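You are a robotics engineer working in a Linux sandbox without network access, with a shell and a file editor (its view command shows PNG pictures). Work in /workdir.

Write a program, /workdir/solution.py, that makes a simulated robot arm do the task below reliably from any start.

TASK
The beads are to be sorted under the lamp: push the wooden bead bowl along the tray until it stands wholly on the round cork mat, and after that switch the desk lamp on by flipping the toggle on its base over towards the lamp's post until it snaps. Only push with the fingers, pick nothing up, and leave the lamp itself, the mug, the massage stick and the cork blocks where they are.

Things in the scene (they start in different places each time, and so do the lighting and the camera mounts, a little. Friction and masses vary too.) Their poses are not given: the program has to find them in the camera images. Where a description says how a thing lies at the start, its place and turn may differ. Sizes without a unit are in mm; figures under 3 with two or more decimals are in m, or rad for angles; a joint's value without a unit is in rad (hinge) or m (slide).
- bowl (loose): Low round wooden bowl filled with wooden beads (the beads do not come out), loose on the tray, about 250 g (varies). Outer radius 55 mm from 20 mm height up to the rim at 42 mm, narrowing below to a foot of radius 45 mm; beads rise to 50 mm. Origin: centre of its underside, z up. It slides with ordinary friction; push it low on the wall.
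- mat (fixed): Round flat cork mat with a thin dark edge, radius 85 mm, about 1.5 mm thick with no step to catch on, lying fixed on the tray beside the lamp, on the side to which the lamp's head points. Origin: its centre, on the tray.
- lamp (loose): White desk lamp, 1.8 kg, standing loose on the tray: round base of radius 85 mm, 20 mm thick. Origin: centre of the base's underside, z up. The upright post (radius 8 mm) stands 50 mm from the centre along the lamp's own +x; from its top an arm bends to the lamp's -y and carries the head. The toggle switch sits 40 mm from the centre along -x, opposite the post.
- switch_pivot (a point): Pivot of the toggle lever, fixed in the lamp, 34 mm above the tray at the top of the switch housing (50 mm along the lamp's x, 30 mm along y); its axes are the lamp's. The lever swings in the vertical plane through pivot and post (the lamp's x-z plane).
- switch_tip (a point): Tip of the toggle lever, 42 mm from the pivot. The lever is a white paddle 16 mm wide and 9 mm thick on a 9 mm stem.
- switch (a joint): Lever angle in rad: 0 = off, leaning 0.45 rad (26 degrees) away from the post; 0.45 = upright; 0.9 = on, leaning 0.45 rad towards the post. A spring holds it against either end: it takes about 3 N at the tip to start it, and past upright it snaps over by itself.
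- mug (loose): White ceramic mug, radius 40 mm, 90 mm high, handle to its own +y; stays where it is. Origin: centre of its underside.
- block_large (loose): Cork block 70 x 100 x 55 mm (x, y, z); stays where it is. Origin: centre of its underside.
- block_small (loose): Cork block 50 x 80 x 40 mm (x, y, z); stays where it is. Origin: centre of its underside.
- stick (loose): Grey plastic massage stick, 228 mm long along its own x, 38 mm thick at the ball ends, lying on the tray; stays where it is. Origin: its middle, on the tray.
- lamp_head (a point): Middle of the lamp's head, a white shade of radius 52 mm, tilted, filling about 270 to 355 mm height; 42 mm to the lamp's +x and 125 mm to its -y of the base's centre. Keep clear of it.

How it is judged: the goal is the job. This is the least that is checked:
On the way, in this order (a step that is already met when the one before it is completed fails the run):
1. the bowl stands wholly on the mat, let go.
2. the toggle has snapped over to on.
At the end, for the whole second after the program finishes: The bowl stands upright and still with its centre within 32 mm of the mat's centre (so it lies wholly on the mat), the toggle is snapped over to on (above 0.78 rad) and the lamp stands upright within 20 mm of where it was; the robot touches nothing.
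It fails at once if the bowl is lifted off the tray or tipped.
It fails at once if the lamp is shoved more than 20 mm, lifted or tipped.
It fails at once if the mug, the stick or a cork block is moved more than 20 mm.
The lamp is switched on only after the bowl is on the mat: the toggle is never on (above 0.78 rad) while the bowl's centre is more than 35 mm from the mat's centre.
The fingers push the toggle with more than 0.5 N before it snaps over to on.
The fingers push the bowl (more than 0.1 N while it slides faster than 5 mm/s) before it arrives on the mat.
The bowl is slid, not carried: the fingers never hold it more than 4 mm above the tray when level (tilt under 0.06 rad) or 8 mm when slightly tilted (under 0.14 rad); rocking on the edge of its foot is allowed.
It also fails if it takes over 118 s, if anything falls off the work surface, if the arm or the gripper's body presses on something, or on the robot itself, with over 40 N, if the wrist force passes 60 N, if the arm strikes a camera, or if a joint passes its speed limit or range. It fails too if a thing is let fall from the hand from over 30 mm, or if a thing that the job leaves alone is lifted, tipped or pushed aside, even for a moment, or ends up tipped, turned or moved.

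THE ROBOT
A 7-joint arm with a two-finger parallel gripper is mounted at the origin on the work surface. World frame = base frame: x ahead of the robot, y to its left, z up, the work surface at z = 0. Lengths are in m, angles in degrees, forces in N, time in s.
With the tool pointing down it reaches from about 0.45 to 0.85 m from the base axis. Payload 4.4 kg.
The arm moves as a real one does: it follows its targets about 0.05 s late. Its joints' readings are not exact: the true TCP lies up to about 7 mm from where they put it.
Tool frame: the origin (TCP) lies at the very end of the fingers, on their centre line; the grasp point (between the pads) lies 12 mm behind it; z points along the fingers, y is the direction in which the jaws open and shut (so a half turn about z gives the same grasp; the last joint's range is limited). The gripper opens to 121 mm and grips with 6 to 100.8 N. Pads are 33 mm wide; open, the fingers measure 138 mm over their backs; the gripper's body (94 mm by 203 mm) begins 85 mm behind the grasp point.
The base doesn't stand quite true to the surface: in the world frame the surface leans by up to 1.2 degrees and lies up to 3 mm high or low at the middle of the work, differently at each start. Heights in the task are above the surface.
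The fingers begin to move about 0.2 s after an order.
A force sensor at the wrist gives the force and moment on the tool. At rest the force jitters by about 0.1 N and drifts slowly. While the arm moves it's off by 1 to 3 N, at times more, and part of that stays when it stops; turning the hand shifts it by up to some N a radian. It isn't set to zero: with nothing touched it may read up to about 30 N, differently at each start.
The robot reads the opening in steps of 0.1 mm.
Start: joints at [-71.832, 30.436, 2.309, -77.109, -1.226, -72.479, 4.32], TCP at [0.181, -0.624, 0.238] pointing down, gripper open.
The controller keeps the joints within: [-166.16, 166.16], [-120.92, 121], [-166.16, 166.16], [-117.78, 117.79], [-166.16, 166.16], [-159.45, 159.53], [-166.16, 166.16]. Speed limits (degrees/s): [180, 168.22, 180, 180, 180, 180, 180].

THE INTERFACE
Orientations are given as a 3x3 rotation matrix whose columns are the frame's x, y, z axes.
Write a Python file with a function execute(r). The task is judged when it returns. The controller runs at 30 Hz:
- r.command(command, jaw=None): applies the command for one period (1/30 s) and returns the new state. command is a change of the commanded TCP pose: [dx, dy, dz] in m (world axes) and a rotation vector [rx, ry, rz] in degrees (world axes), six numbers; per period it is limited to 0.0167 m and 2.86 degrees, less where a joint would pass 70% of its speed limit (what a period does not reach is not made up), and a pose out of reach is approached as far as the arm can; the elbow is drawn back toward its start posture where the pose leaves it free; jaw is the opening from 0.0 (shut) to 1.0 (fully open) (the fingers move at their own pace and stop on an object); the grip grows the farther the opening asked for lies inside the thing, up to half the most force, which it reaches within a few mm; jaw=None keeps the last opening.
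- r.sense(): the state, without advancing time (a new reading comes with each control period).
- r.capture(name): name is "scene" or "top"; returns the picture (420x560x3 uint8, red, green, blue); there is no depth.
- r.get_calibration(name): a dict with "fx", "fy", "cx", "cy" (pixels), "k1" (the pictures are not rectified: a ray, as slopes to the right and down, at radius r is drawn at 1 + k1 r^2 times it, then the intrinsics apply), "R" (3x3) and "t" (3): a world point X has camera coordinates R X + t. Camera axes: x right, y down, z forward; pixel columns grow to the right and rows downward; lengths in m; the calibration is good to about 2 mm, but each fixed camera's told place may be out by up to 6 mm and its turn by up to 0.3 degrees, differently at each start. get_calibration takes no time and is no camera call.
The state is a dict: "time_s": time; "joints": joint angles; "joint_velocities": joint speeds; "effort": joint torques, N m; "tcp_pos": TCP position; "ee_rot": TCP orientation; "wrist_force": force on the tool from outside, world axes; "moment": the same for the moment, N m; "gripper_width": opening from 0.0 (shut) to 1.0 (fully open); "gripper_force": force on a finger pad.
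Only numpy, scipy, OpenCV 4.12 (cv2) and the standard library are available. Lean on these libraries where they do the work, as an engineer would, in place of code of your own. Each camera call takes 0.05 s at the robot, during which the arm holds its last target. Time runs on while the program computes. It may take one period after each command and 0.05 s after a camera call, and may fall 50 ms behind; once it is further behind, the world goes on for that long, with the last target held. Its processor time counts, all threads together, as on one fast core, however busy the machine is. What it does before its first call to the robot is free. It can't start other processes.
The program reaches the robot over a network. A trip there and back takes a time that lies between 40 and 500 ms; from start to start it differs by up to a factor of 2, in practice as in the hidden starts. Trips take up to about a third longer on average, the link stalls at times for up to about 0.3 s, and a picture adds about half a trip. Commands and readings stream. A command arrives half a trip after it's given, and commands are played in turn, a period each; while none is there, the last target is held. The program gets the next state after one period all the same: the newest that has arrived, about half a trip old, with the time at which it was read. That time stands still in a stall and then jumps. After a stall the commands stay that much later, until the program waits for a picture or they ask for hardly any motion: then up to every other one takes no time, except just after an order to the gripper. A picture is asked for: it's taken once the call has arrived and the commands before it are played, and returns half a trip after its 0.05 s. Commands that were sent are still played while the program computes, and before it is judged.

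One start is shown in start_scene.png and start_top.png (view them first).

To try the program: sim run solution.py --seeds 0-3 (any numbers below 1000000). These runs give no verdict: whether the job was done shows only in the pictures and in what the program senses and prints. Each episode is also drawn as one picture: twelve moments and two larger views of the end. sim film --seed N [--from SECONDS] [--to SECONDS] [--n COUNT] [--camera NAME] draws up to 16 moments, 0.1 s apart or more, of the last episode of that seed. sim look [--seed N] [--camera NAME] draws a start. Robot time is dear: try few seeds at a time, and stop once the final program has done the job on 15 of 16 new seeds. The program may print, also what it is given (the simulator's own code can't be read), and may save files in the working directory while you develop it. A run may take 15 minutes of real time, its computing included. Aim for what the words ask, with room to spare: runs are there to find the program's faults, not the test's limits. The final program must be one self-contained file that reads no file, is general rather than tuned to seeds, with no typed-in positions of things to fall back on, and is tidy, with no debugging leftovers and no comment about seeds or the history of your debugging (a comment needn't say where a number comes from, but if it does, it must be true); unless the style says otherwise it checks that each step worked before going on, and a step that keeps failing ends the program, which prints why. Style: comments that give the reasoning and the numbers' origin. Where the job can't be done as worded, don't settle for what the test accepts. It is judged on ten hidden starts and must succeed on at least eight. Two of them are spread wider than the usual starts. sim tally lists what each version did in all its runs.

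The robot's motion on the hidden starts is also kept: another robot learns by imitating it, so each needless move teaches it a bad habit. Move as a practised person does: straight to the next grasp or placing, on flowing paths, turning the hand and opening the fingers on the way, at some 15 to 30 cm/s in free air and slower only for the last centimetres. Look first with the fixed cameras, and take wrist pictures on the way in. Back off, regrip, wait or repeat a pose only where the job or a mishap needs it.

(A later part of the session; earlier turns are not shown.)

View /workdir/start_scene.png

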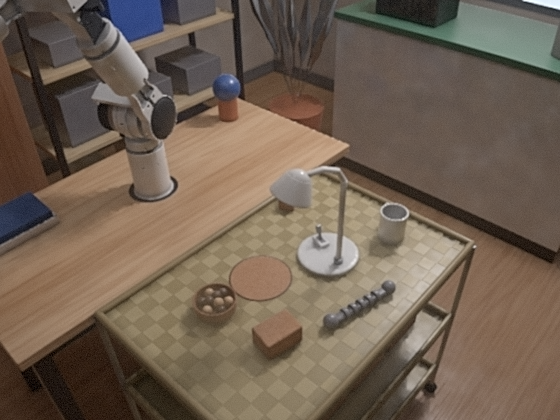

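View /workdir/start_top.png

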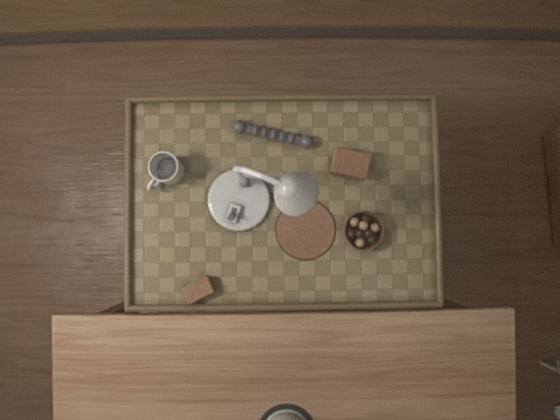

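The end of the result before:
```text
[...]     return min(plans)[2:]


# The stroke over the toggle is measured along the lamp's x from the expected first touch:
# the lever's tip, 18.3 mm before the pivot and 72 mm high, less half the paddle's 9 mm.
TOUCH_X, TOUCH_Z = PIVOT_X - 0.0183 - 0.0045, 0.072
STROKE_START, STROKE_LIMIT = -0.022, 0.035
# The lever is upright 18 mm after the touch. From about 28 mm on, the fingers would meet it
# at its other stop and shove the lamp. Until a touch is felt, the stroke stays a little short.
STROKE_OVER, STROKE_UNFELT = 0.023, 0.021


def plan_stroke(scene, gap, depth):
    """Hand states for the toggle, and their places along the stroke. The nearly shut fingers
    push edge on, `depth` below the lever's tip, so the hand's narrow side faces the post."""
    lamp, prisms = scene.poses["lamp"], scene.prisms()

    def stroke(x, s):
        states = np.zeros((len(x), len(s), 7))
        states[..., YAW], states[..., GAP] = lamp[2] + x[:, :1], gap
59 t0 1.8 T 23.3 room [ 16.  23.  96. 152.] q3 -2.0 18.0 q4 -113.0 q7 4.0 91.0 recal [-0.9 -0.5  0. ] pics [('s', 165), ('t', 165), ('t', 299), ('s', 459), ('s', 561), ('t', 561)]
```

```bash
cd /workdir; PYTHONPATH=dev python3 - <<'E'
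from ed import Ed
e=Ed('solution.py')
e.span("    redness = np.maximum(colour @ RED - 0.02","    scene.poses[\"tray\"] =",'''    # Red alone finds the narrow slit before the table; the mix finds the floor even in glare.
    redness = np.maximum(colour @ RED - 0.02, colour @ (RED + BLUE / 2))
    ends = []
    for along, lines in ((GRID_X, redness[:, MIDDLE[1]]), (GRID_Y, redness[MIDDLE[0]].T)):
        profile, middle = np.percentile(lines, 25, axis=1), len(along) // 2
        low, high = (np.argmax(side >= min(0.045, side.max()))
                     for side in (profile[middle::-1], profile[middle:]))
        ends.append((along[middle - low] + CELL / 2, along[middle + high] - CELL / 2))
''')
e.rep("RED, BLUE, LIGHT = np.eye(3)\n","RED, BLUE, LIGHT = np.eye(3)    # the three colour channels\nSTEP_WEIGHTS = (2, 2, 1)        # hue changes less across an edge than lightness does\n")
e.s=e.s.replace("* (2, 2, 1)","* STEP_WEIGHTS")
e.rep("np.exp(-0.5 * (at / reach) ** 2 * 0.5)).argmax(axis=1)","np.exp(-(at / reach / 2) ** 2)).argmax(axis=1)   # near ones first")
e.rep('''    clear = clear * view.clear_of(others, edges[0][0][0][0, 2])
''','''    (main_edge, _, _), _ = edges[0]
    clear = clear * view.clear_of(others, main_edge[0, 2])
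''')
e.rep("# Standard deviations: about half of the limits that the task states.","# Standard deviations, roughly half of the task's limits: lean about x and y, height,\n    # then each camera's turn and place.")
e.rep('''        return [(ring(0.049, 0.042, 60), -LIGHT)]''','''        return [(ring(BOWL_INNER_RADIUS, BOWL_RIM, 60), -LIGHT)]''')
e.rep("rim, outward, _ = ring(0.049, 0.042, 60)","rim, outward, _ = ring(BOWL_INNER_RADIUS, BOWL_RIM, 60)")
e.rep("view.clear_of(others, 0.042)","view.clear_of(others, BOWL_RIM)");e.rep("v.evidence(s, 0.042, lamp)","v.evidence(s, BOWL_RIM, lamp)")
e.rep("BOWL_RADIUS, MAT_RADIUS = 0.055, 0.085\nPIVOT_X = -0.040        # of the toggle, in the lamp's frame\n","BOWL_RADIUS, BOWL_RIM, MAT_RADIUS = 0.055, 0.042, 0.085\nPIVOT_X, PIVOT_Z = -0.040, 0.034        # of the toggle, in the lamp's frame\nBOWL_INNER_RADIUS = 0.049               # at the rim, measured in the pictures\n")
e.rep("0.025, 0.015, 0, 0, 0.034),       # switch","0.025, 0.015, 0, 0, PIVOT_Z),     # switch")
e.rep("0.008, 0, 0.034, 0.077)","0.008, 0, PIVOT_Z, 0.077)    # box round the lever")
e.rep("LAMP_TUBES = np.array([[(0.050, 0, 0.050), (0.050, 0, 0.270)],     # post, arm, arm","# Centre lines of the post and of the arm's two straight stretches, whose edges give the yaw.\nLAMP_TUBES = np.array([[(0.050, 0, 0.050), (0.050, 0, 0.270)],")
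e.rep("    best = np.argpartition(-fill.ravel(), 15000)[:15000]\n","    best = np.argpartition(-fill.ravel(), 15000)[:15000]    # enough to cover the whole mat\n".replace("enough to cover the whole mat","bounds the computing time"))
e.rep('''    return (weight * np.concatenate([worst, 0.1 * short, 0.3 * strain], -1)).reshape(len(states), -1)''','''    # The small share for every sphere gives the fit a slope where the worst one changes.
    residuals = weight * np.concatenate([worst, 0.1 * short, 0.3 * strain], axis=-1)
    return residuals.reshape(len(states), -1)''')
e.rep('''        states[..., YAW:GAP] += bezier(np.pad(x[:, 12:].reshape(-1, 2, 3), ((0, 0), (1, 1), (0, 0))), u)
''','''        swerve = np.pad(x[:, 12:].reshape(-1, 2, 3), ((0, 0), (1, 1), (0, 0)))
        states[..., YAW:GAP] += bezier(swerve, u)
''')
e.rep('''    def path(x, u):
''','''    def path(x, u):     # x: four inner control points, then two offsets of yaw and lean
''')
e.rep('''        sharp = np.maximum(np.abs(np.diff(course))''','''        # No bend tighter than about the bowl's own radius.
        sharp = np.maximum(np.abs(np.diff(course))''')
e.rep('''        if room[5:].min() > 0.0015 and''','''        # A look on the way can place the bowl to about 1.5 mm, so that much must be left.
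        if room[5:].min() > 0.0015 and'''.replace("A look on the way can place the bowl to about 1.5 mm, so that much must be left.","Half a pixel, 1.5 mm, is the least to be left to a thing and to the bound."))
e.rep('''            if room.min() > 0.5 * BOWL_MARGIN or bow == 0 and room.argmin() > 85:
''','''            # Another route does not help if only the goal is tight.
            if room.min() > 0.5 * BOWL_MARGIN or bow == 0 and room.argmin() > 85:
''')
e.rep('''    """Hand states for the toggle, and their places along the stroke. The nearly shut fingers
    push edge on, `depth` below the lever's tip, so the hand's narrow side faces the post."""''','''    """Hand states for the toggle. The nearly shut fingers reach `depth` below the lever's tip
    and push edge on, because held that way the hand's body is only 30 mm deep towards the post."""''')
e.rep("# N of change; the job needs under 5","# N of change; pushing the bowl was measured at up to 10")
e.rep("corners = 0.8 * np.array(list(np.ndindex(2, 2, 2))) * 2 - 0.8","corners = 1.6 * (np.array(list(np.ndindex(2, 2, 2))) - 0.5)     # a cube for each sphere")
e.rep('''        if touch is None and np.linalg.norm(position - stroke[3:, :3], axis=1).min() < 0.003:
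''','''        on_stroke = (progress(position) > STROKE_START + 0.002
                     and np.linalg.norm(position - stroke[:, :3], axis=1).min() < 0.008)
        if on_stroke and touch is None:
''')
e.rep('''    for _ in range(round(6 / PERIOD)):''','''    for _ in range(round(5 / PERIOD)):      # twice as long as the stroke can take''')
e.rep('''    back[:, :3] += bezier(np.array([(0, 0, 0), (*(-0.03 * ahead), 0), (*(-0.05 * ahead), 0.02)]), u)
''','''    back[:, :3] += bezier(np.c_[np.outer((0, -0.03, -0.05), ahead), (0, 0, 0.02)], u)
''')
e.span("    lamp, side = scene.poses","    across = 4",'''    lamp, off = scene.poses["lamp"], np.array([-np.sin(0.45), 0, np.cos(0.45)])
    line = view.project(place(lamp, (PIVOT_X, 0, PIVOT_Z) + np.linspace(0.02 * off, 0.042 * off, 10)))
''')
e.rep("    line = view.project(place(lamp, (PIVOT_X, 0, PIVOT_Z) + np.linspace(0.02 * off, 0.042 * off, 10)))\n","    upper_half = (PIVOT_X, 0, PIVOT_Z) + np.linspace(0.021 * off, 0.042 * off, 10)\n    line = view.project(place(lamp, upper_half))\n")
e.rep("# the paddle is 6 pixels wide","# the paddle is up to 6 pixels wide")
e.rep('''    return (before * after).sum() < 0.5''','''    # The share of the old contrast that is left is near 1 if the lever stayed, near 0 if not.
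    return (before * after).sum() < 0.5''')
e.rep("        if votes.max() > 0.4:   # a bowl in full view scores about 0.9, other places under 0.25\n","        if votes.max() > 0.4:   # a score of 1 is the whole rim, sharp, in one picture\n")
e.rep("    if np.linalg.norm(arm.state[:3] - way[0, :3]) < 0.02:\n","    # The way was planned beforehand, so that the arm need not wait for it at the bowl.\n    if np.linalg.norm(arm.state[:3] - way[0, :3]) < 0.02:\n")
e.rep("        # The fingers passed over or beside the paddle: lower and wider next time.","        # Most likely the fingers passed over or beside the paddle: lower and wider next time.")
E
awk 'length>101{print FILENAME": "FNR": "length}' solution.py
cat > dev/v8.py <<'E'
from tp import *
import solution as S,glob
o=[]
for f in sorted(glob.glob('/workdir/dev/data/s*.pkl')+glob.glob('/workdir/dev/data/r1??.pkl')):
    d=pickle.load(open(f,'rb'));vs=[S.View(Fake(d),n) for n in('top','scene')];sc=S.survey(vs);v=vs[0]
    c=lambda n,r,z:np.median(S.lookup(v.colour,v.project(S.place(sc.poses[n],S.ring(r,z,30)[0]))),0)
    w=[min(np.mean(S.find_edges(v,sc,n,1.5)[3]) for v in vs) for n in('lamp','mat','bowl','mug','block_large','block_small')]
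    o.append(np.r_[c('block_large',.02,.055)[0],c('lamp',.07,.02)[:2],sc.poses['tray'][:2],sc.tray_half,w])
o=np.array(o);print(len(o));print(o.min(0));print(np.median(o,0));print(o.max(0))
E
OPENBLAS_NUM_THREADS=1 python3 dev/v8.py
```

```text
30
[ 0.0861 -0.1037  0.1734  0.634  -0.006   0.296   0.434   0.3907  0.1527  0.7333  0.6082  0.2744  0.    ]
[ 0.1102 -0.0823  0.1909  0.64    0.      0.298   0.436   0.4794  0.4928  0.9577  0.8965  0.6952  0.6353]
[ 0.1372 -0.0514  0.2064  0.644   0.006   0.3     0.44    0.57    0.7596  1.      0.9664  0.9064  0.7514]
```

```bash
cd /workdir; md5sum solution.py; sim run solution.py --seeds 5000-5007 | tee dev/f1.txt
```

```text
f549fd0e446e1ea80365c7810b2af23f  solution.py
seed 5000: ran (14.72 s, 0.99 s of it while the program computed)
  peaks (forces smoothed over 0.04 s; joint_speed as a share of its limit): {'wrist_N': 4.95, 'joint_speed': 0.45}
  printed:
    the bowl stands 13 mm from the mat's centre
    the toggle is on
seed 5001: ran (15.06 s, 0.78 s of it while the program computed)
  peaks (forces smoothed over 0.04 s; joint_speed as a share of its limit): {'wrist_N': 6.8, 'joint_speed': 0.46}
  printed:
    the bowl stands 5 mm from the mat's centre
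    the toggle is on
seed 5002: ran (16.32 s, 1.23 s of it while the program computed)
  peaks (forces smoothed over 0.04 s; joint_speed as a share of its limit): {'wrist_N': 7.09, 'joint_speed': 0.46}
  printed:
    the bowl stands 7 mm from the mat's centre
    the toggle is on
seed 5003: ran (14.32 s, 0.73 s of it while the program computed)
  peaks (forces smoothed over 0.04 s; joint_speed as a share of its limit): {'wrist_N': 4.3, 'joint_speed': 0.24}
  printed:
    the bowl stands 1 mm from the mat's centre
    the toggle is on
seed 5004: ran (3.15 s, 0.88 s of it while the program computed)
  peaks (forces smoothed over 0.04 s; joint_speed as a share of its limit): {'wrist_N': 0.05, 'joint_speed': 0.0}
  printed:
    stopped: the bowl cannot be pushed wholly onto the mat without moving another thing
seed 5005: ran (11.77 s, 1.93 s of it while the program computed)
  peaks (forces smoothed over 0.04 s; joint_speed as a share of its limit): {'wrist_N': 4.94, 'joint_speed': 0.17}
  printed:
    the bowl stands 36 mm from the mat's centre
    stopped: the hand has no free way between the things
seed 5006: ran (17.45 s, 0.97 s of it while the program computed)
  peaks (forces smoothed over 0.04 s; joint_speed as a share of its limit): {'wrist_N': 4.53, 'joint_speed': 0.45}
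  printed:
    the bowl stands 15 mm from the mat's centre
    the toggle is on
seed 5007: ran (14.54 s, 0.84 s of it while the program computed)
  peaks (forces smoothed over 0.04 s; joint_speed as a share of its limit): {'wrist_N': 4.83, 'joint_speed': 0.3}
  printed:
    the bowl stands 1 mm from the mat's centre
    the toggle is on
seed 5000 drawn, picture: /workdir/pics/film_57_5000.png
seed 5001 drawn, picture: /workdir/pics/film_57_5001.png
seed 5002 drawn, picture: /workdir/pics/film_57_5002.png
seed 5003 drawn, picture: /workdir/pics/film_57_5003.png
seed 5005 drawn, picture: /workdir/pics/film_57_5005.png
seed 5006 drawn, picture: /workdir/pics/film_57_5006.png
seed 5007 drawn, picture: /workdir/pics/film_57_5007.png
8 run
```

View /workdir/pics/film_57_5005.png

```bash
cd /workdir; sim run dev/grab.py --seeds 5004,5005 > dev/o.txt; python3 dev/ren.py s <dev/o.txt >/dev/null; export OPENBLAS_NUM_THREADS=1; python3 dev/tp.py solution 5004 5005; python3 dev/tplan.py solution 5004 5005
```

View /workdir/dev/ov0.png

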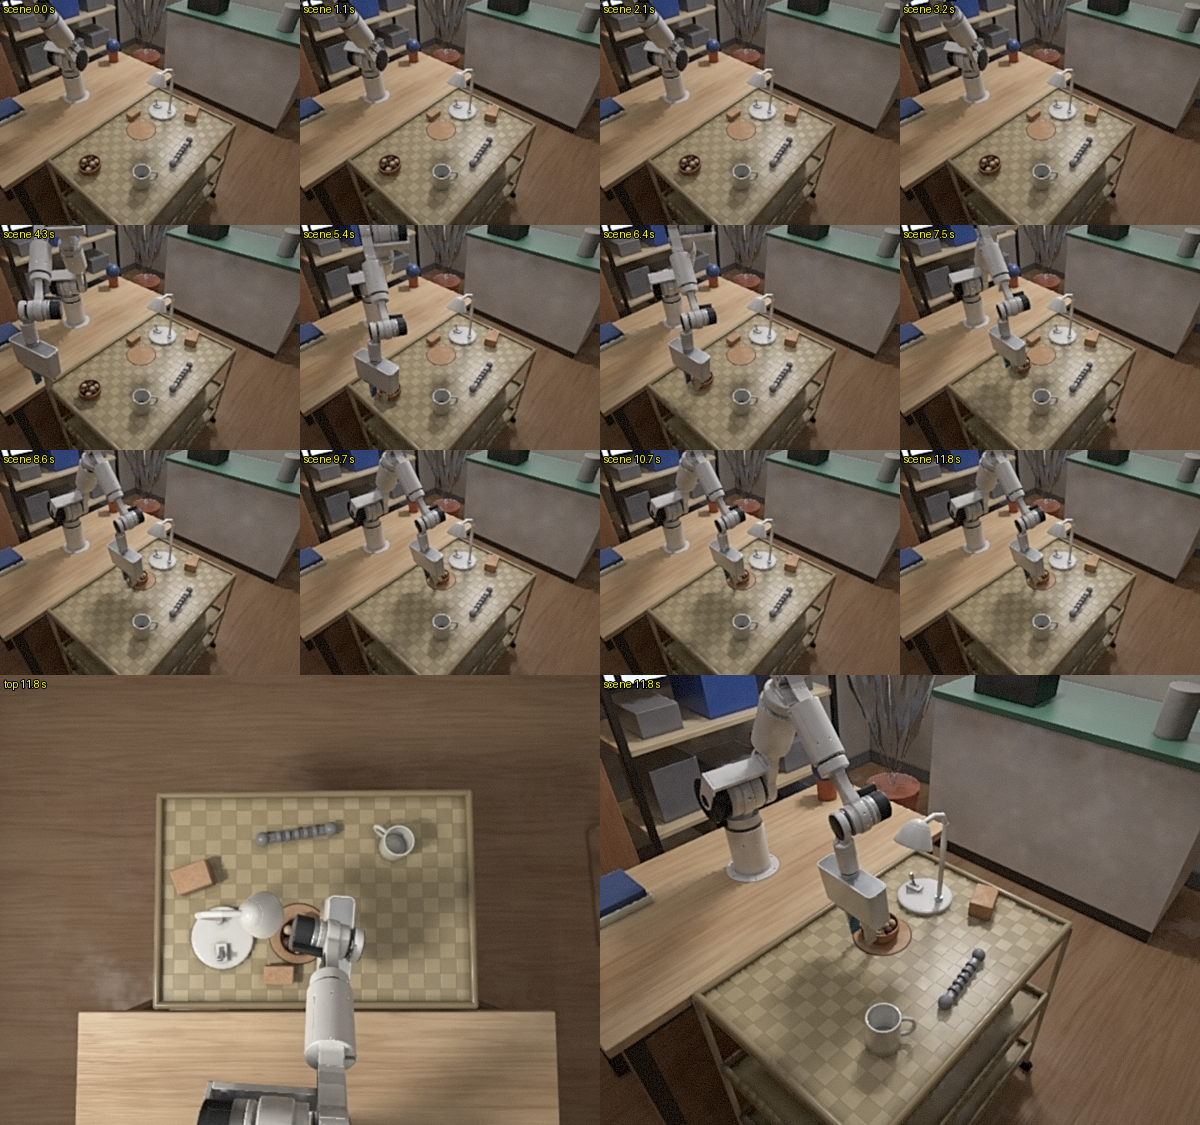

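```text
5004 1.23s lamp [0.5015 0.2071 0.0976] mat in lamp [-0.0351 -0.2111] tray [0.64  0.002 0.   ] [0.298 0.436] lean [0.31 0.02] h -0.0008
     lamp -0.13±0.36(0.43) mat -0.01±0.30(0.47) bowl -0.12±0.31(0.97) mug 0.08±0.22(0.97) block_large 0.11±0.54(0.78) block_small -0.23±0.46(0.81)
     lamp 0.21±0.55(0.61) mat -0.11±0.21(0.60) bowl -0.19±0.33(0.95) mug 0.10±0.46(0.76) block_large -0.04±0.38(0.69) block_small 0.23±0.43(0.70)
5005 1.34s lamp [0.5298 0.2434 0.0124] mat in lamp [ 0.0058 -0.2056] tray [ 0.636 -0.006  0.   ] [0.298 0.436] lean [-0.65 -0.37] h -0.0001
     lamp -0.00±0.48(0.43) mat -0.03±0.25(0.56) bowl -0.28±0.53(0.95) mug 0.21±0.34(0.84) block_large -0.09±0.44(0.77) block_small -0.14±0.41(0.71)
     lamp 0.10±0.52(0.58) mat 0.04±0.24(0.71) bowl -0.18±0.35(1.00) mug 0.06±0.19(0.99) block_large 0.04±0.40(0.83) block_small 0.13±0.58(0.77)
5004 the bowl cannot be pushed wholly onto the mat without moving another thing [0.2]
5005 off 5 room 26 [15 84 37 97|0] lean [[5, -3], [-8, 1]] g55 str [20 33 85 144|0] [0, 1, 4] w1 [15 82 292 327|0] w2 [16 23 72 121|0] z0.11 len 0.42 lean 16 [0.21 0.04 0.02 0.51]
```

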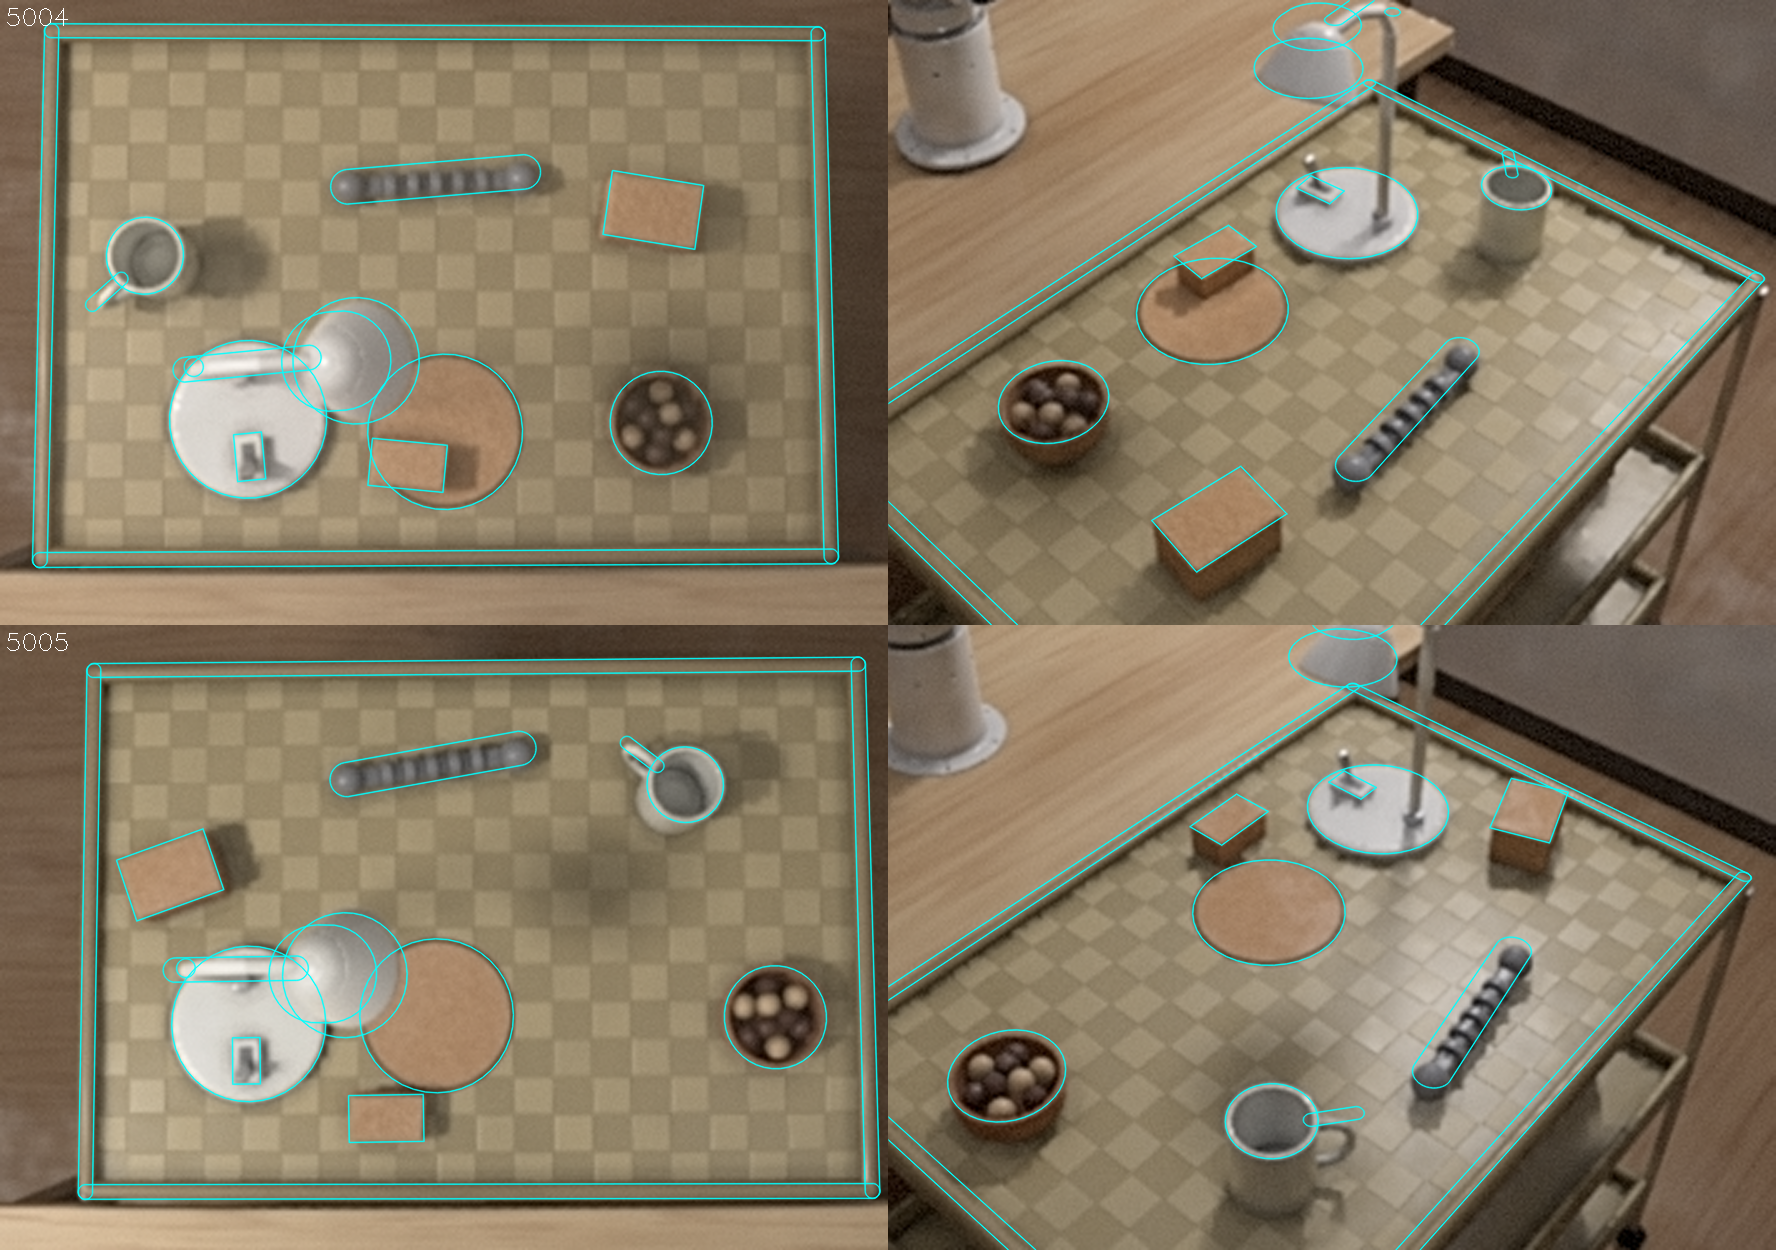

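```bash
cd /workdir; PYTHONPATH=dev python3 - <<'E'
from ed import Ed
e=Ed('solution.py')
e.span("4. A picture checks the bowl.","5. The nearly",'''4. With the hand before the toggle, a picture checks the bowl. As the bowl was left at a known
   place in front of the fingers, it also shows how far the cameras and the arm disagree.
''')
e.rep("        + [(-0.26, -0.6, 0.25, 0.2, 0.01)] * 2      # lean ahead\n","        # Lean ahead. Leaning back at the end also shows the bowl to the top camera.\n        + [(-0.26, -0.6, 0.25, 0.2, 0.01), (-0.26, -0.6, 0.25, 0.2, 0.03)]\n")
e.span("def way_from_bowl","# ------------------------------------------------------------"+"---- moving",'''def way_to_push(scene, now, push):
    """Down behind the bowl, from the start pose high above the things or from the toggle."""
    if now[2] > 0.1:
        leave = 0.2 * (push[0, :3] - now[:3]) * (1, 1, 0.3)
    else:
        leave = np.r_[-0.03 * heading_vector(now[YAW]), 0.03]
    arrive = np.r_[0.02 * unit(push[1, :2] - push[0, :2]), -0.045]
    return plan_transit(now, push[0], leave, arrive, with_lever(scene))


def way_to_stroke(scene, now, stroke, bowl):
    """Away from the bowl at its goal and round the shade to the stroke's start. It goes
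    straight back at first: fingers that turn or rise beside the bowl would nudge it."""
    prisms = np.vstack([with_lever(scene, without=["bowl"]), prisms_at((*bowl, 0), SOLIDS["bowl"])])
    back = np.r_[heading_vector(now[YAW]), 0]
    clear = now + np.r_[RUN_UP * back + (0, 0, 0.003), np.zeros(4)]
    leave = 0.015 * back + (0, 0, 0.04)
    arrive = np.r_[0.02 * heading_vector(scene.poses["lamp"][2]), -0.015]
    return np.vstack([now, plan_transit(clear, stroke[0], leave, arrive, prisms)])


''')
e.span("def joined","class Arm",'''def joined(now, states, length):
    """The path, bent over its first `length` so that it starts where the hand is."""
    s = arc_length(states[:, :3])
    fade = 1 - ramp(s, 0, min(length, s[-1]))
    return states + np.r_[now[:GAP] - states[0, :GAP], 0] * fade[:, None]


''')
e.span("def locate_bowl","def first_touch",'''def locate_bowl(arm, scene, views, expected):
    """The bowl's centre, or None if too little of its rim shows within 30 mm of `expected`.
    The camera with the better view goes first; the other is asked only if that is not enough."""
    rim, outward, _ = ring(BOWL_INNER_RADIUS, BOWL_RIM, 60)
    others = scene.prisms(without=["bowl"])
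    clear = {view: arm.mask(view) * view.clear_of(others, BOWL_RIM) for view in views}
    steps = np.arange(-0.030, 0.031, 0.002)
    places = stack(expected[0] + steps[:, None], expected[1] + steps, 0.0).reshape(-1, 1, 3)
    in_view = {v: lookup(clear[v], v.project(rim + (*expected, 0))).mean() for v in views}
    votes, used = 0, []
    for view in sorted(views, key=in_view.get, reverse=True):
        view.capture()
        used.append(view)
        outer, inner = (view.project(places + rim + s * outward) for s in (0.003, -0.003))
        contrast = lookup(view.colour[..., 2], outer) - lookup(view.colour[..., 2], inner)
        votes += (np.clip(contrast / 0.25, -1, 1) * lookup(clear[view], outer)).mean(axis=1)
        if votes.max() > 0.45:      # a score of 1 is the whole rim, sharp, in one picture
            break
    else:
        return None
    pose = places[votes.argmax(), 0]
    for reach in (2.5, 1.5):
        scene.poses["bowl"] = pose
        edges = [find_edges(view, scene, "bowl", reach, clear[view]) for view in used]
        fit = least_squares(lambda d: np.concatenate(
            [edge_errors(view, pose + (*d, 0), e) for view, e in zip(used, edges)]), (0, 0))
        pose = pose + (*fit.x, 0)
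    scene.poses["bowl"] = pose
    return pose[:2]


def align(arm, scene, views, pushed_to):
    """Looks for the bowl where the hand state `pushed_to` put it. What is left between picture
    and expectation is the disagreement of cameras and arm, and is taken out."""
    expected = pushed_to[:2] + seat(pushed_to)[0]
    found = locate_bowl(arm, scene, views, expected)
    # The task's errors add up to 20 mm at worst; more means that the bowl slipped.
    if found is not None and np.linalg.norm(found - expected) < 0.020:
        arm.recalibrate(found - expected)
    return found


def push_bowl(arm, scene, views, push, centres, onward):
    """Comes down behind the bowl, pushes it along the plan and moves on along `onward`."""
    travel = np.r_[0, arc_length(centres)]      # the first state is the run-up's start
    room = np.r_[1, bowl_room(centres, scene.prisms(without=["bowl"]))]
    narrow = (room < 0.014) & (travel > 0.03)
    speed = TOUCH_SPEED + (PUSH_SPEED - TOUCH_SPEED) * ramp(travel, 0.005, 0.04) * ~narrow
    # Where the bowl must pass a thing more closely than cameras and arm agree, an extra look
    # brings them into line 30 mm before. After a long narrow way, the goal needs another.
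    looks = [max(0.03, travel[narrow][0] - 0.03)] if narrow.any() else []
    if narrow[-1] and travel[-1] - looks[0] > 0.10:
        looks.append(travel[-1] - 0.03)

    way = way_to_push(scene, arm.state, push)[:-1]
    path, speed = np.vstack([way, push]), np.r_[np.full(len(way), AIR_SPEED), speed]
    stops = [len(way) + np.searchsorted(travel, at) for at in looks if at < travel[-1] - 0.01]
    for begin, end in zip([0] + stops, stops + [len(path) - 1]):
        if begin > 0:
            align(arm, scene, views, arm.state.copy())
        arm.play(timed(joined(arm.state, path[begin:end + 1], 0.03), speed[begin:end + 1]))
    arm.play(timed(onward, np.full(len(onward), AIR_SPEED)))


def bowl_is_on_mat(arm, scene, views, pushed_to):
    found = align(arm, scene, views, pushed_to)
    if found is None:       # it has slipped off the fingers on the way
        clear = {view: arm.mask(view) for view in views}
        rough = find_bowl(scene, views, find_tray(scene, views[0]), clear)
        found = locate_bowl(arm, scene, views, rough[:2])
    if found is None:
        raise Stop("the bowl is not to be seen after the push")
    off = np.linalg.norm(found - scene.poses["mat"][:2])
    print(f"the bowl stands {1000 * off:.0f} mm from the mat's centre")
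    return off < ON_MAT - 0.001     # the pictures are good to about 1 mm


''')
e.rep("    if len(before) >= 3 and forces[-2:].min() - np.median(before) > 1.3:\n        return places[-2]\n    return None\n",
'''    # Setting off shifts the offset too, so nothing counts while the lever is still 9 mm away.
    if places[-1] > -0.009 and len(before) >= 3 and forces[-2:].min() - np.median(before) > 1.3:
        return places[-2]
    return None
''')
e.span("def flip_toggle","    # Back along the stroke",'''def flip_toggle(arm, scene, stroke):
    """Joins the stroke, ends it a set length after the first touch, and draws back.
    Tells whether the fingers felt the lever."""
    ahead = heading_vector(scene.poses["lamp"][2])

    def progress(position):
        return STROKE_START + (position[..., :2] - stroke[0, :2]) @ ahead

    start = progress(arm.state)
    rest = stroke[np.searchsorted(progress(stroke), start):]
    states = timed(joined(arm.state, rest, 0.012), np.full(len(rest), STROKE_SPEED))
    arm.step(states[0], gap=stroke[0, GAP])
    i, samples, touch, end = 0, {}, None, STROKE_UNFELT
    for _ in range(len(states) + round(2 / PERIOD)):
        there = i == len(states) - 1 or progress(states[i]) >= end
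        if there and touch is not None:
            break
        i += not there      # with nothing felt yet, it holds until the late readings are in
        reading = arm.step(states[i])
        at = progress(arm.position(reading))
        # A late reading may still be from the way here; those lie ahead of the target.
        if touch is None and start + 0.002 < at < progress(states[i]) + 0.002:
            resistance = -(scene.lean.T @ reading["wrist_force"])[:2] @ ahead
            samples[reading["time_s"]] = at, resistance     # a stall repeats a reading
            touch = first_touch(list(samples.values()))
            if touch is not None:
                end = touch + STROKE_OVER
            elif there and at > end - 0.002:
                break
''')
e.span("    for _ in range(3):\n        push, centres","def execute",'''    for _ in range(3):
        push, centres = plan_push(scene)
        push_bowl(arm, scene, views, push, centres,
                  way_to_stroke(scene, push[-1], stroke, centres[-1]))
        if bowl_is_on_mat(arm, scene, views, push[-1]):
            break
    else:
        raise Stop("the bowl would not go wholly onto the mat in three pushes")

    for retry in range(3):
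        if retry:   # most likely the fingers passed over or beside the paddle: lower and wider
            stroke = plan_stroke(scene, gap=0.006 + 0.003 * retry, depth=0.016 + 0.004 * retry)
        felt = flip_toggle(arm, scene, stroke)
        seen = lever_has_left(arm, scene, views[1], first_picture)
        if seen or seen is None and felt:
            print("the toggle is on" + ("" if seen else " (felt; the camera cannot see it)"))
            return
    raise Stop("the toggle would not snap over in three pushes")


''')
e.rep("    return states + np.r_[now[:GAP] - states[0, :GAP], 0] * fade[:, None]","    return states + np.r_[now[:GAP] - states[0, :GAP], 0] * fade[:, None]")
E
cat > dev/v9.py <<'E'
from tp import *
import solution as S
class R:
    def __init__(s,l): s.l=l
    def sense(s): return s.l
for s in '2 3 7 14 36 59 71 81 100 101 102'.split():
    d=pickle.load(open(f'/workdir/dev/data/r{s}.pkl','rb'))
    vs=[S.View(Fake(d),n) for n in('top','scene')];sc=S.survey(vs)
    arm=S.Arm(R(d.get('final',d['log'][-1][2])),sc);b=d['scenes'][1]['poses']['bowl'][:2];b0=sc.poses['bowl'][:2].copy()
    far=S.Arm(R(d['state'] if 'state' in d else d['log'][0][2]),sc);o0=[S.locate_bowl(far,sc,[v],b0+.008) for v in vs]
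    for v in vs: d[v.name]=[p for n,i,p in d['pics'] if n==v.name][-1]
    o=[S.locate_bowl(arm,sc,[v],b+.008) for v in vs]
    print(s,[None if x is None else ((x-b)*1000).round(1) for x in o],'start',[((x-b0)*1000).round(1) for x in o0],'false:',[S.locate_bowl(arm,sc,vs,b+e) is not None for e in ((.06,0),(0,-.06),(-.05,.05),(0,-.15))])
E
OPENBLAS_NUM_THREADS=1 python3 dev/v9.py; export OPENBLAS_NUM_THREADS=1;python3 dev/syn.py 1.2 120 | cut -c1-350
```

```text
2 [array([-0.4, -0. ]), array([-1. , -0.4])] start [array([ 0.2, -0.2]), array([-0.1,  0.2])] false: [True, True, False, False]
3 [array([0.6, 0.8]), array([0.2, 1.8])] start [array([-0.4,  0.2]), array([ 0.4, -0.4])] false: [True, True, True, False]
7 [array([-0.2,  1.9]), array([-0.4,  2.8])] start [array([0.2, 0.1]), array([-0.1, -0. ])] false: [True, True, True, False]
14 [array([0.7, 1. ]), array([-1.2,  0.7])] start [array([ 0.5, -0.1]), array([-0.3, -0.1])] false: [False, True, True, False]
36 [array([-0.5,  0.6]), array([-0.5,  2.3])] start [array([ 0.7, -0.3]), array([-0.7,  0.1])] false: [True, True, True, False]
59 [array([-0.3,  0.3]), array([-1.1,  1.9])] start [array([0.1, 0.3]), array([ 0. , -0.2])] false: [True, True, True, False]
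71 [array([0. , 0.1]), array([-0.5,  0.1])] start [array([0.2, 0.1]), array([ 0.1, -0.2])] false: [True, True, True, False]
81 [array([-2.5, -0. ]), array([-3.4,  0.6])] start [array([ 0.1, -0.2]), array([-0.1,  0.2])] false: [True, True, False, False]
100 [array([0.4, 0.3]), array([-1.5,  4.1])] start [array([ 0.2, -0.5]), array([-0.2,  0.3])] false: [True, True, True, False]
101 [array([ 1.2, -0.4]), array([-0.2,  0.1])] start [array([-0.1,  0.5]), array([-0.1, -0.1])] false: [True, True, True, False]
102 [array([-1.2,  0.3]), array([-2.3,  1.1])] start [array([ 0.4, -0.1]), array([-0.4,  0.2])] false: [True, True, True, False]
25 the bowl cannot be pushed wholly onto the mat without moving another thing [0.35]
20 the bowl cannot be pushed wholly onto the mat without moving another thing [0.63]
43 off 8 room 49 [16 96 119 123|0] lean [[-9, -1], [-15, 0]] g52 the hand cannot reach the toggle without touching something else [0.12 0.1 ]
80 off 2 room 38 [16 60 86 85|0] lean [[-15, 0], [-15, 0]] g53 the hand cannot reach the toggle without touching something else [0.12 0.1 ]
82 the bowl cannot be pushed wholly onto the mat without moving another thing [0.38]
Counter({'ok': 103, 'mat covered': 12, 'the bowl cannot be pushed wholly onto the mat without moving another thing': 3, 'the hand cannot reach the toggle without touching something else': 2}) [0.4784 1.0282 1.5176]
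```

```bash
cd /workdir; PYTHONPATH=dev python3 - <<'E'
from ed import Ed
e=Ed('solution.py')
e.span('''    """The bowl's centre, or None''',"    pose = places[votes.argmax()",'''    """The bowl's centre, or None unless its rim shows clearly within 40 mm of `expected`.
    The top camera is the more exact; the other is asked only if too much is hidden from it."""
    rim, outward, _ = ring(BOWL_INNER_RADIUS, BOWL_RIM, 60)
    others = scene.prisms(without=["bowl"])
    clear = {view: arm.mask(view) * view.clear_of(others, BOWL_RIM) for view in views}
    steps = np.arange(-0.040, 0.041, 0.002)
    places = stack(expected[0] + steps[:, None], expected[1] + steps, 0.0).reshape(-1, 1, 3)
    votes, in_view, used = 0, 0, []
    for view in views:
        view.capture()
        used.append(view)
        outer, inner = (view.project(places + rim + s * outward) for s in (0.003, -0.003))
        contrast = lookup(view.colour[..., 2], outer) - lookup(view.colour[..., 2], inner)
        shown = lookup(clear[view], outer)
        votes += (np.clip(contrast / 0.15, -1, 1) * shown).mean(axis=1)
        in_view += shown.mean(axis=1)
        # Nearly half a rim must show, and three quarters of what shows must agree.
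        if votes.max() > max(0.45, 0.75 * in_view[votes.argmax()]):
            break
    else:
        return None
''')
E
sed 's/^        if votes.max() > max/        print("   %.2f/%.2f=%.2f"%(votes.max(),in_view[votes.argmax()],votes.max()\/in_view[votes.argmax()]),end="")\n&/' /dev/null
python3 - <<'E'
s=open('/workdir/solution.py').read().replace("        if votes.max() > max(","        print('%.2f|%.2f'%(votes.max(),votes.max()/max(in_view[votes.argmax()],1e-9)),end=' ')\n        if votes.max() > max(")
open('/workdir/dev/dbg.py','w').write(s)
t=open('/workdir/dev/v9.py').read().replace('import solution','import dbg').replace("o0=[S.locate_bowl(far,sc,[v],b0+.008) for v in vs]","o0=[]").replace("((.06,0),(0,-.06),(-.05,.05),(0,-.15))","((.06,0),(0,-.055),(-.05,.05),(0,-.15))")
open('/workdir/dev/v9.py','w').write(t)
E
OPENBLAS_NUM_THREADS=1 python3 dev/v9.py
```

```text
0.72|1.00 0.91|0.91 0.33|0.45 1.03|0.59 0.67|0.67 1.13|0.56 0.30|0.47 0.50|0.26 0.17|0.17 0.20|0.10 2 [array([-0.4, -0. ]), array([-0.9, -0.4])] start [] false: [False, False, False, False]
0.98|0.98 0.90|0.90 0.38|0.49 0.96|0.48 0.67|0.67 1.22|0.61 0.41|0.57 0.54|0.36 0.16|0.16 0.20|0.10 3 [array([0.6, 0.8]), array([0.2, 1.9])] start [] false: [False, False, False, False]
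0.87|1.00 0.92|0.92 0.49|0.50 0.91|0.46 0.63|0.63 0.92|0.46 0.44|0.44 0.91|0.46 0.11|0.11 0.27|0.13 7 [array([-0.2,  1.9]), array([-0.3,  2.7])] start [] false: [False, False, False, False]
0.84|1.00 0.70|0.90 0.30|0.74 0.45|0.38 0.61|0.61 0.92|0.47 0.34|0.34 0.53|0.27 0.33|0.53 0.31|0.25 14 [array([0.7, 1. ]), array([-1.2,  0.7])] start [] false: [False, False, False, False]
0.65|0.92 0.91|0.91 0.27|0.49 0.76|0.47 0.55|0.65 0.93|0.55 0.47|0.48 0.86|0.43 0.11|0.11 0.10|0.05 36 [array([-0.5,  0.6]), array([-0.5,  2.3])] start [] false: [False, False, False, False]
1.00|1.00 0.97|0.97 0.38|0.38 0.95|0.48 0.66|0.66 1.18|0.59 0.39|0.39 0.55|0.27 0.16|0.16 0.28|0.14 59 [array([-0.3,  0.3]), array([-1.1,  1.9])] start [] false: [False, False, False, False]
0.99|0.99 0.94|0.94 0.37|0.37 1.00|0.50 0.54|0.54 0.98|0.49 0.34|0.44 0.76|0.38 0.22|0.22 0.41|0.21 71 [array([0. , 0.1]), array([-0.5,  0.1])] start [] false: [False, False, False, False]
0.67|1.00 0.94|0.94 0.26|0.68 0.68|0.41 0.57|0.65 0.95|0.51 0.35|0.46 0.52|0.26 0.14|0.14 0.22|0.11 81 [array([-2.5, -0. ]), array([-3.4,  0.6])] start [] false: [False, False, False, False]
0.84|1.00 0.95|0.95 0.41|0.41 0.99|0.50 0.51|0.51 1.07|0.53 0.40|0.51 0.78|0.45 0.19|0.19 0.28|0.14 100 [array([0.4, 0.3]), array([-1.5,  4.1])] start [] false: [False, False, False, False]
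0.78|0.99 0.95|0.95 0.34|0.52 1.06|0.65 0.55|0.55 1.05|0.64 0.50|0.51 0.85|0.43 0.24|0.24 0.43|0.21 101 [array([ 1. , -0.4]), array([-0.2,  0.1])] start [] false: [False, False, False, False]
0.76|0.91 0.90|0.90 0.47|0.48 1.13|0.61 0.50|0.50 1.13|0.61 0.40|0.50 0.72|0.36 0.16|0.16 0.34|0.17 102 [array([-1.1,  0.2]), array([-2.3,  1.1])] start [] false: [False, False, False, False]
sed: -e expression #1, char 56: unknown option to 's'
```

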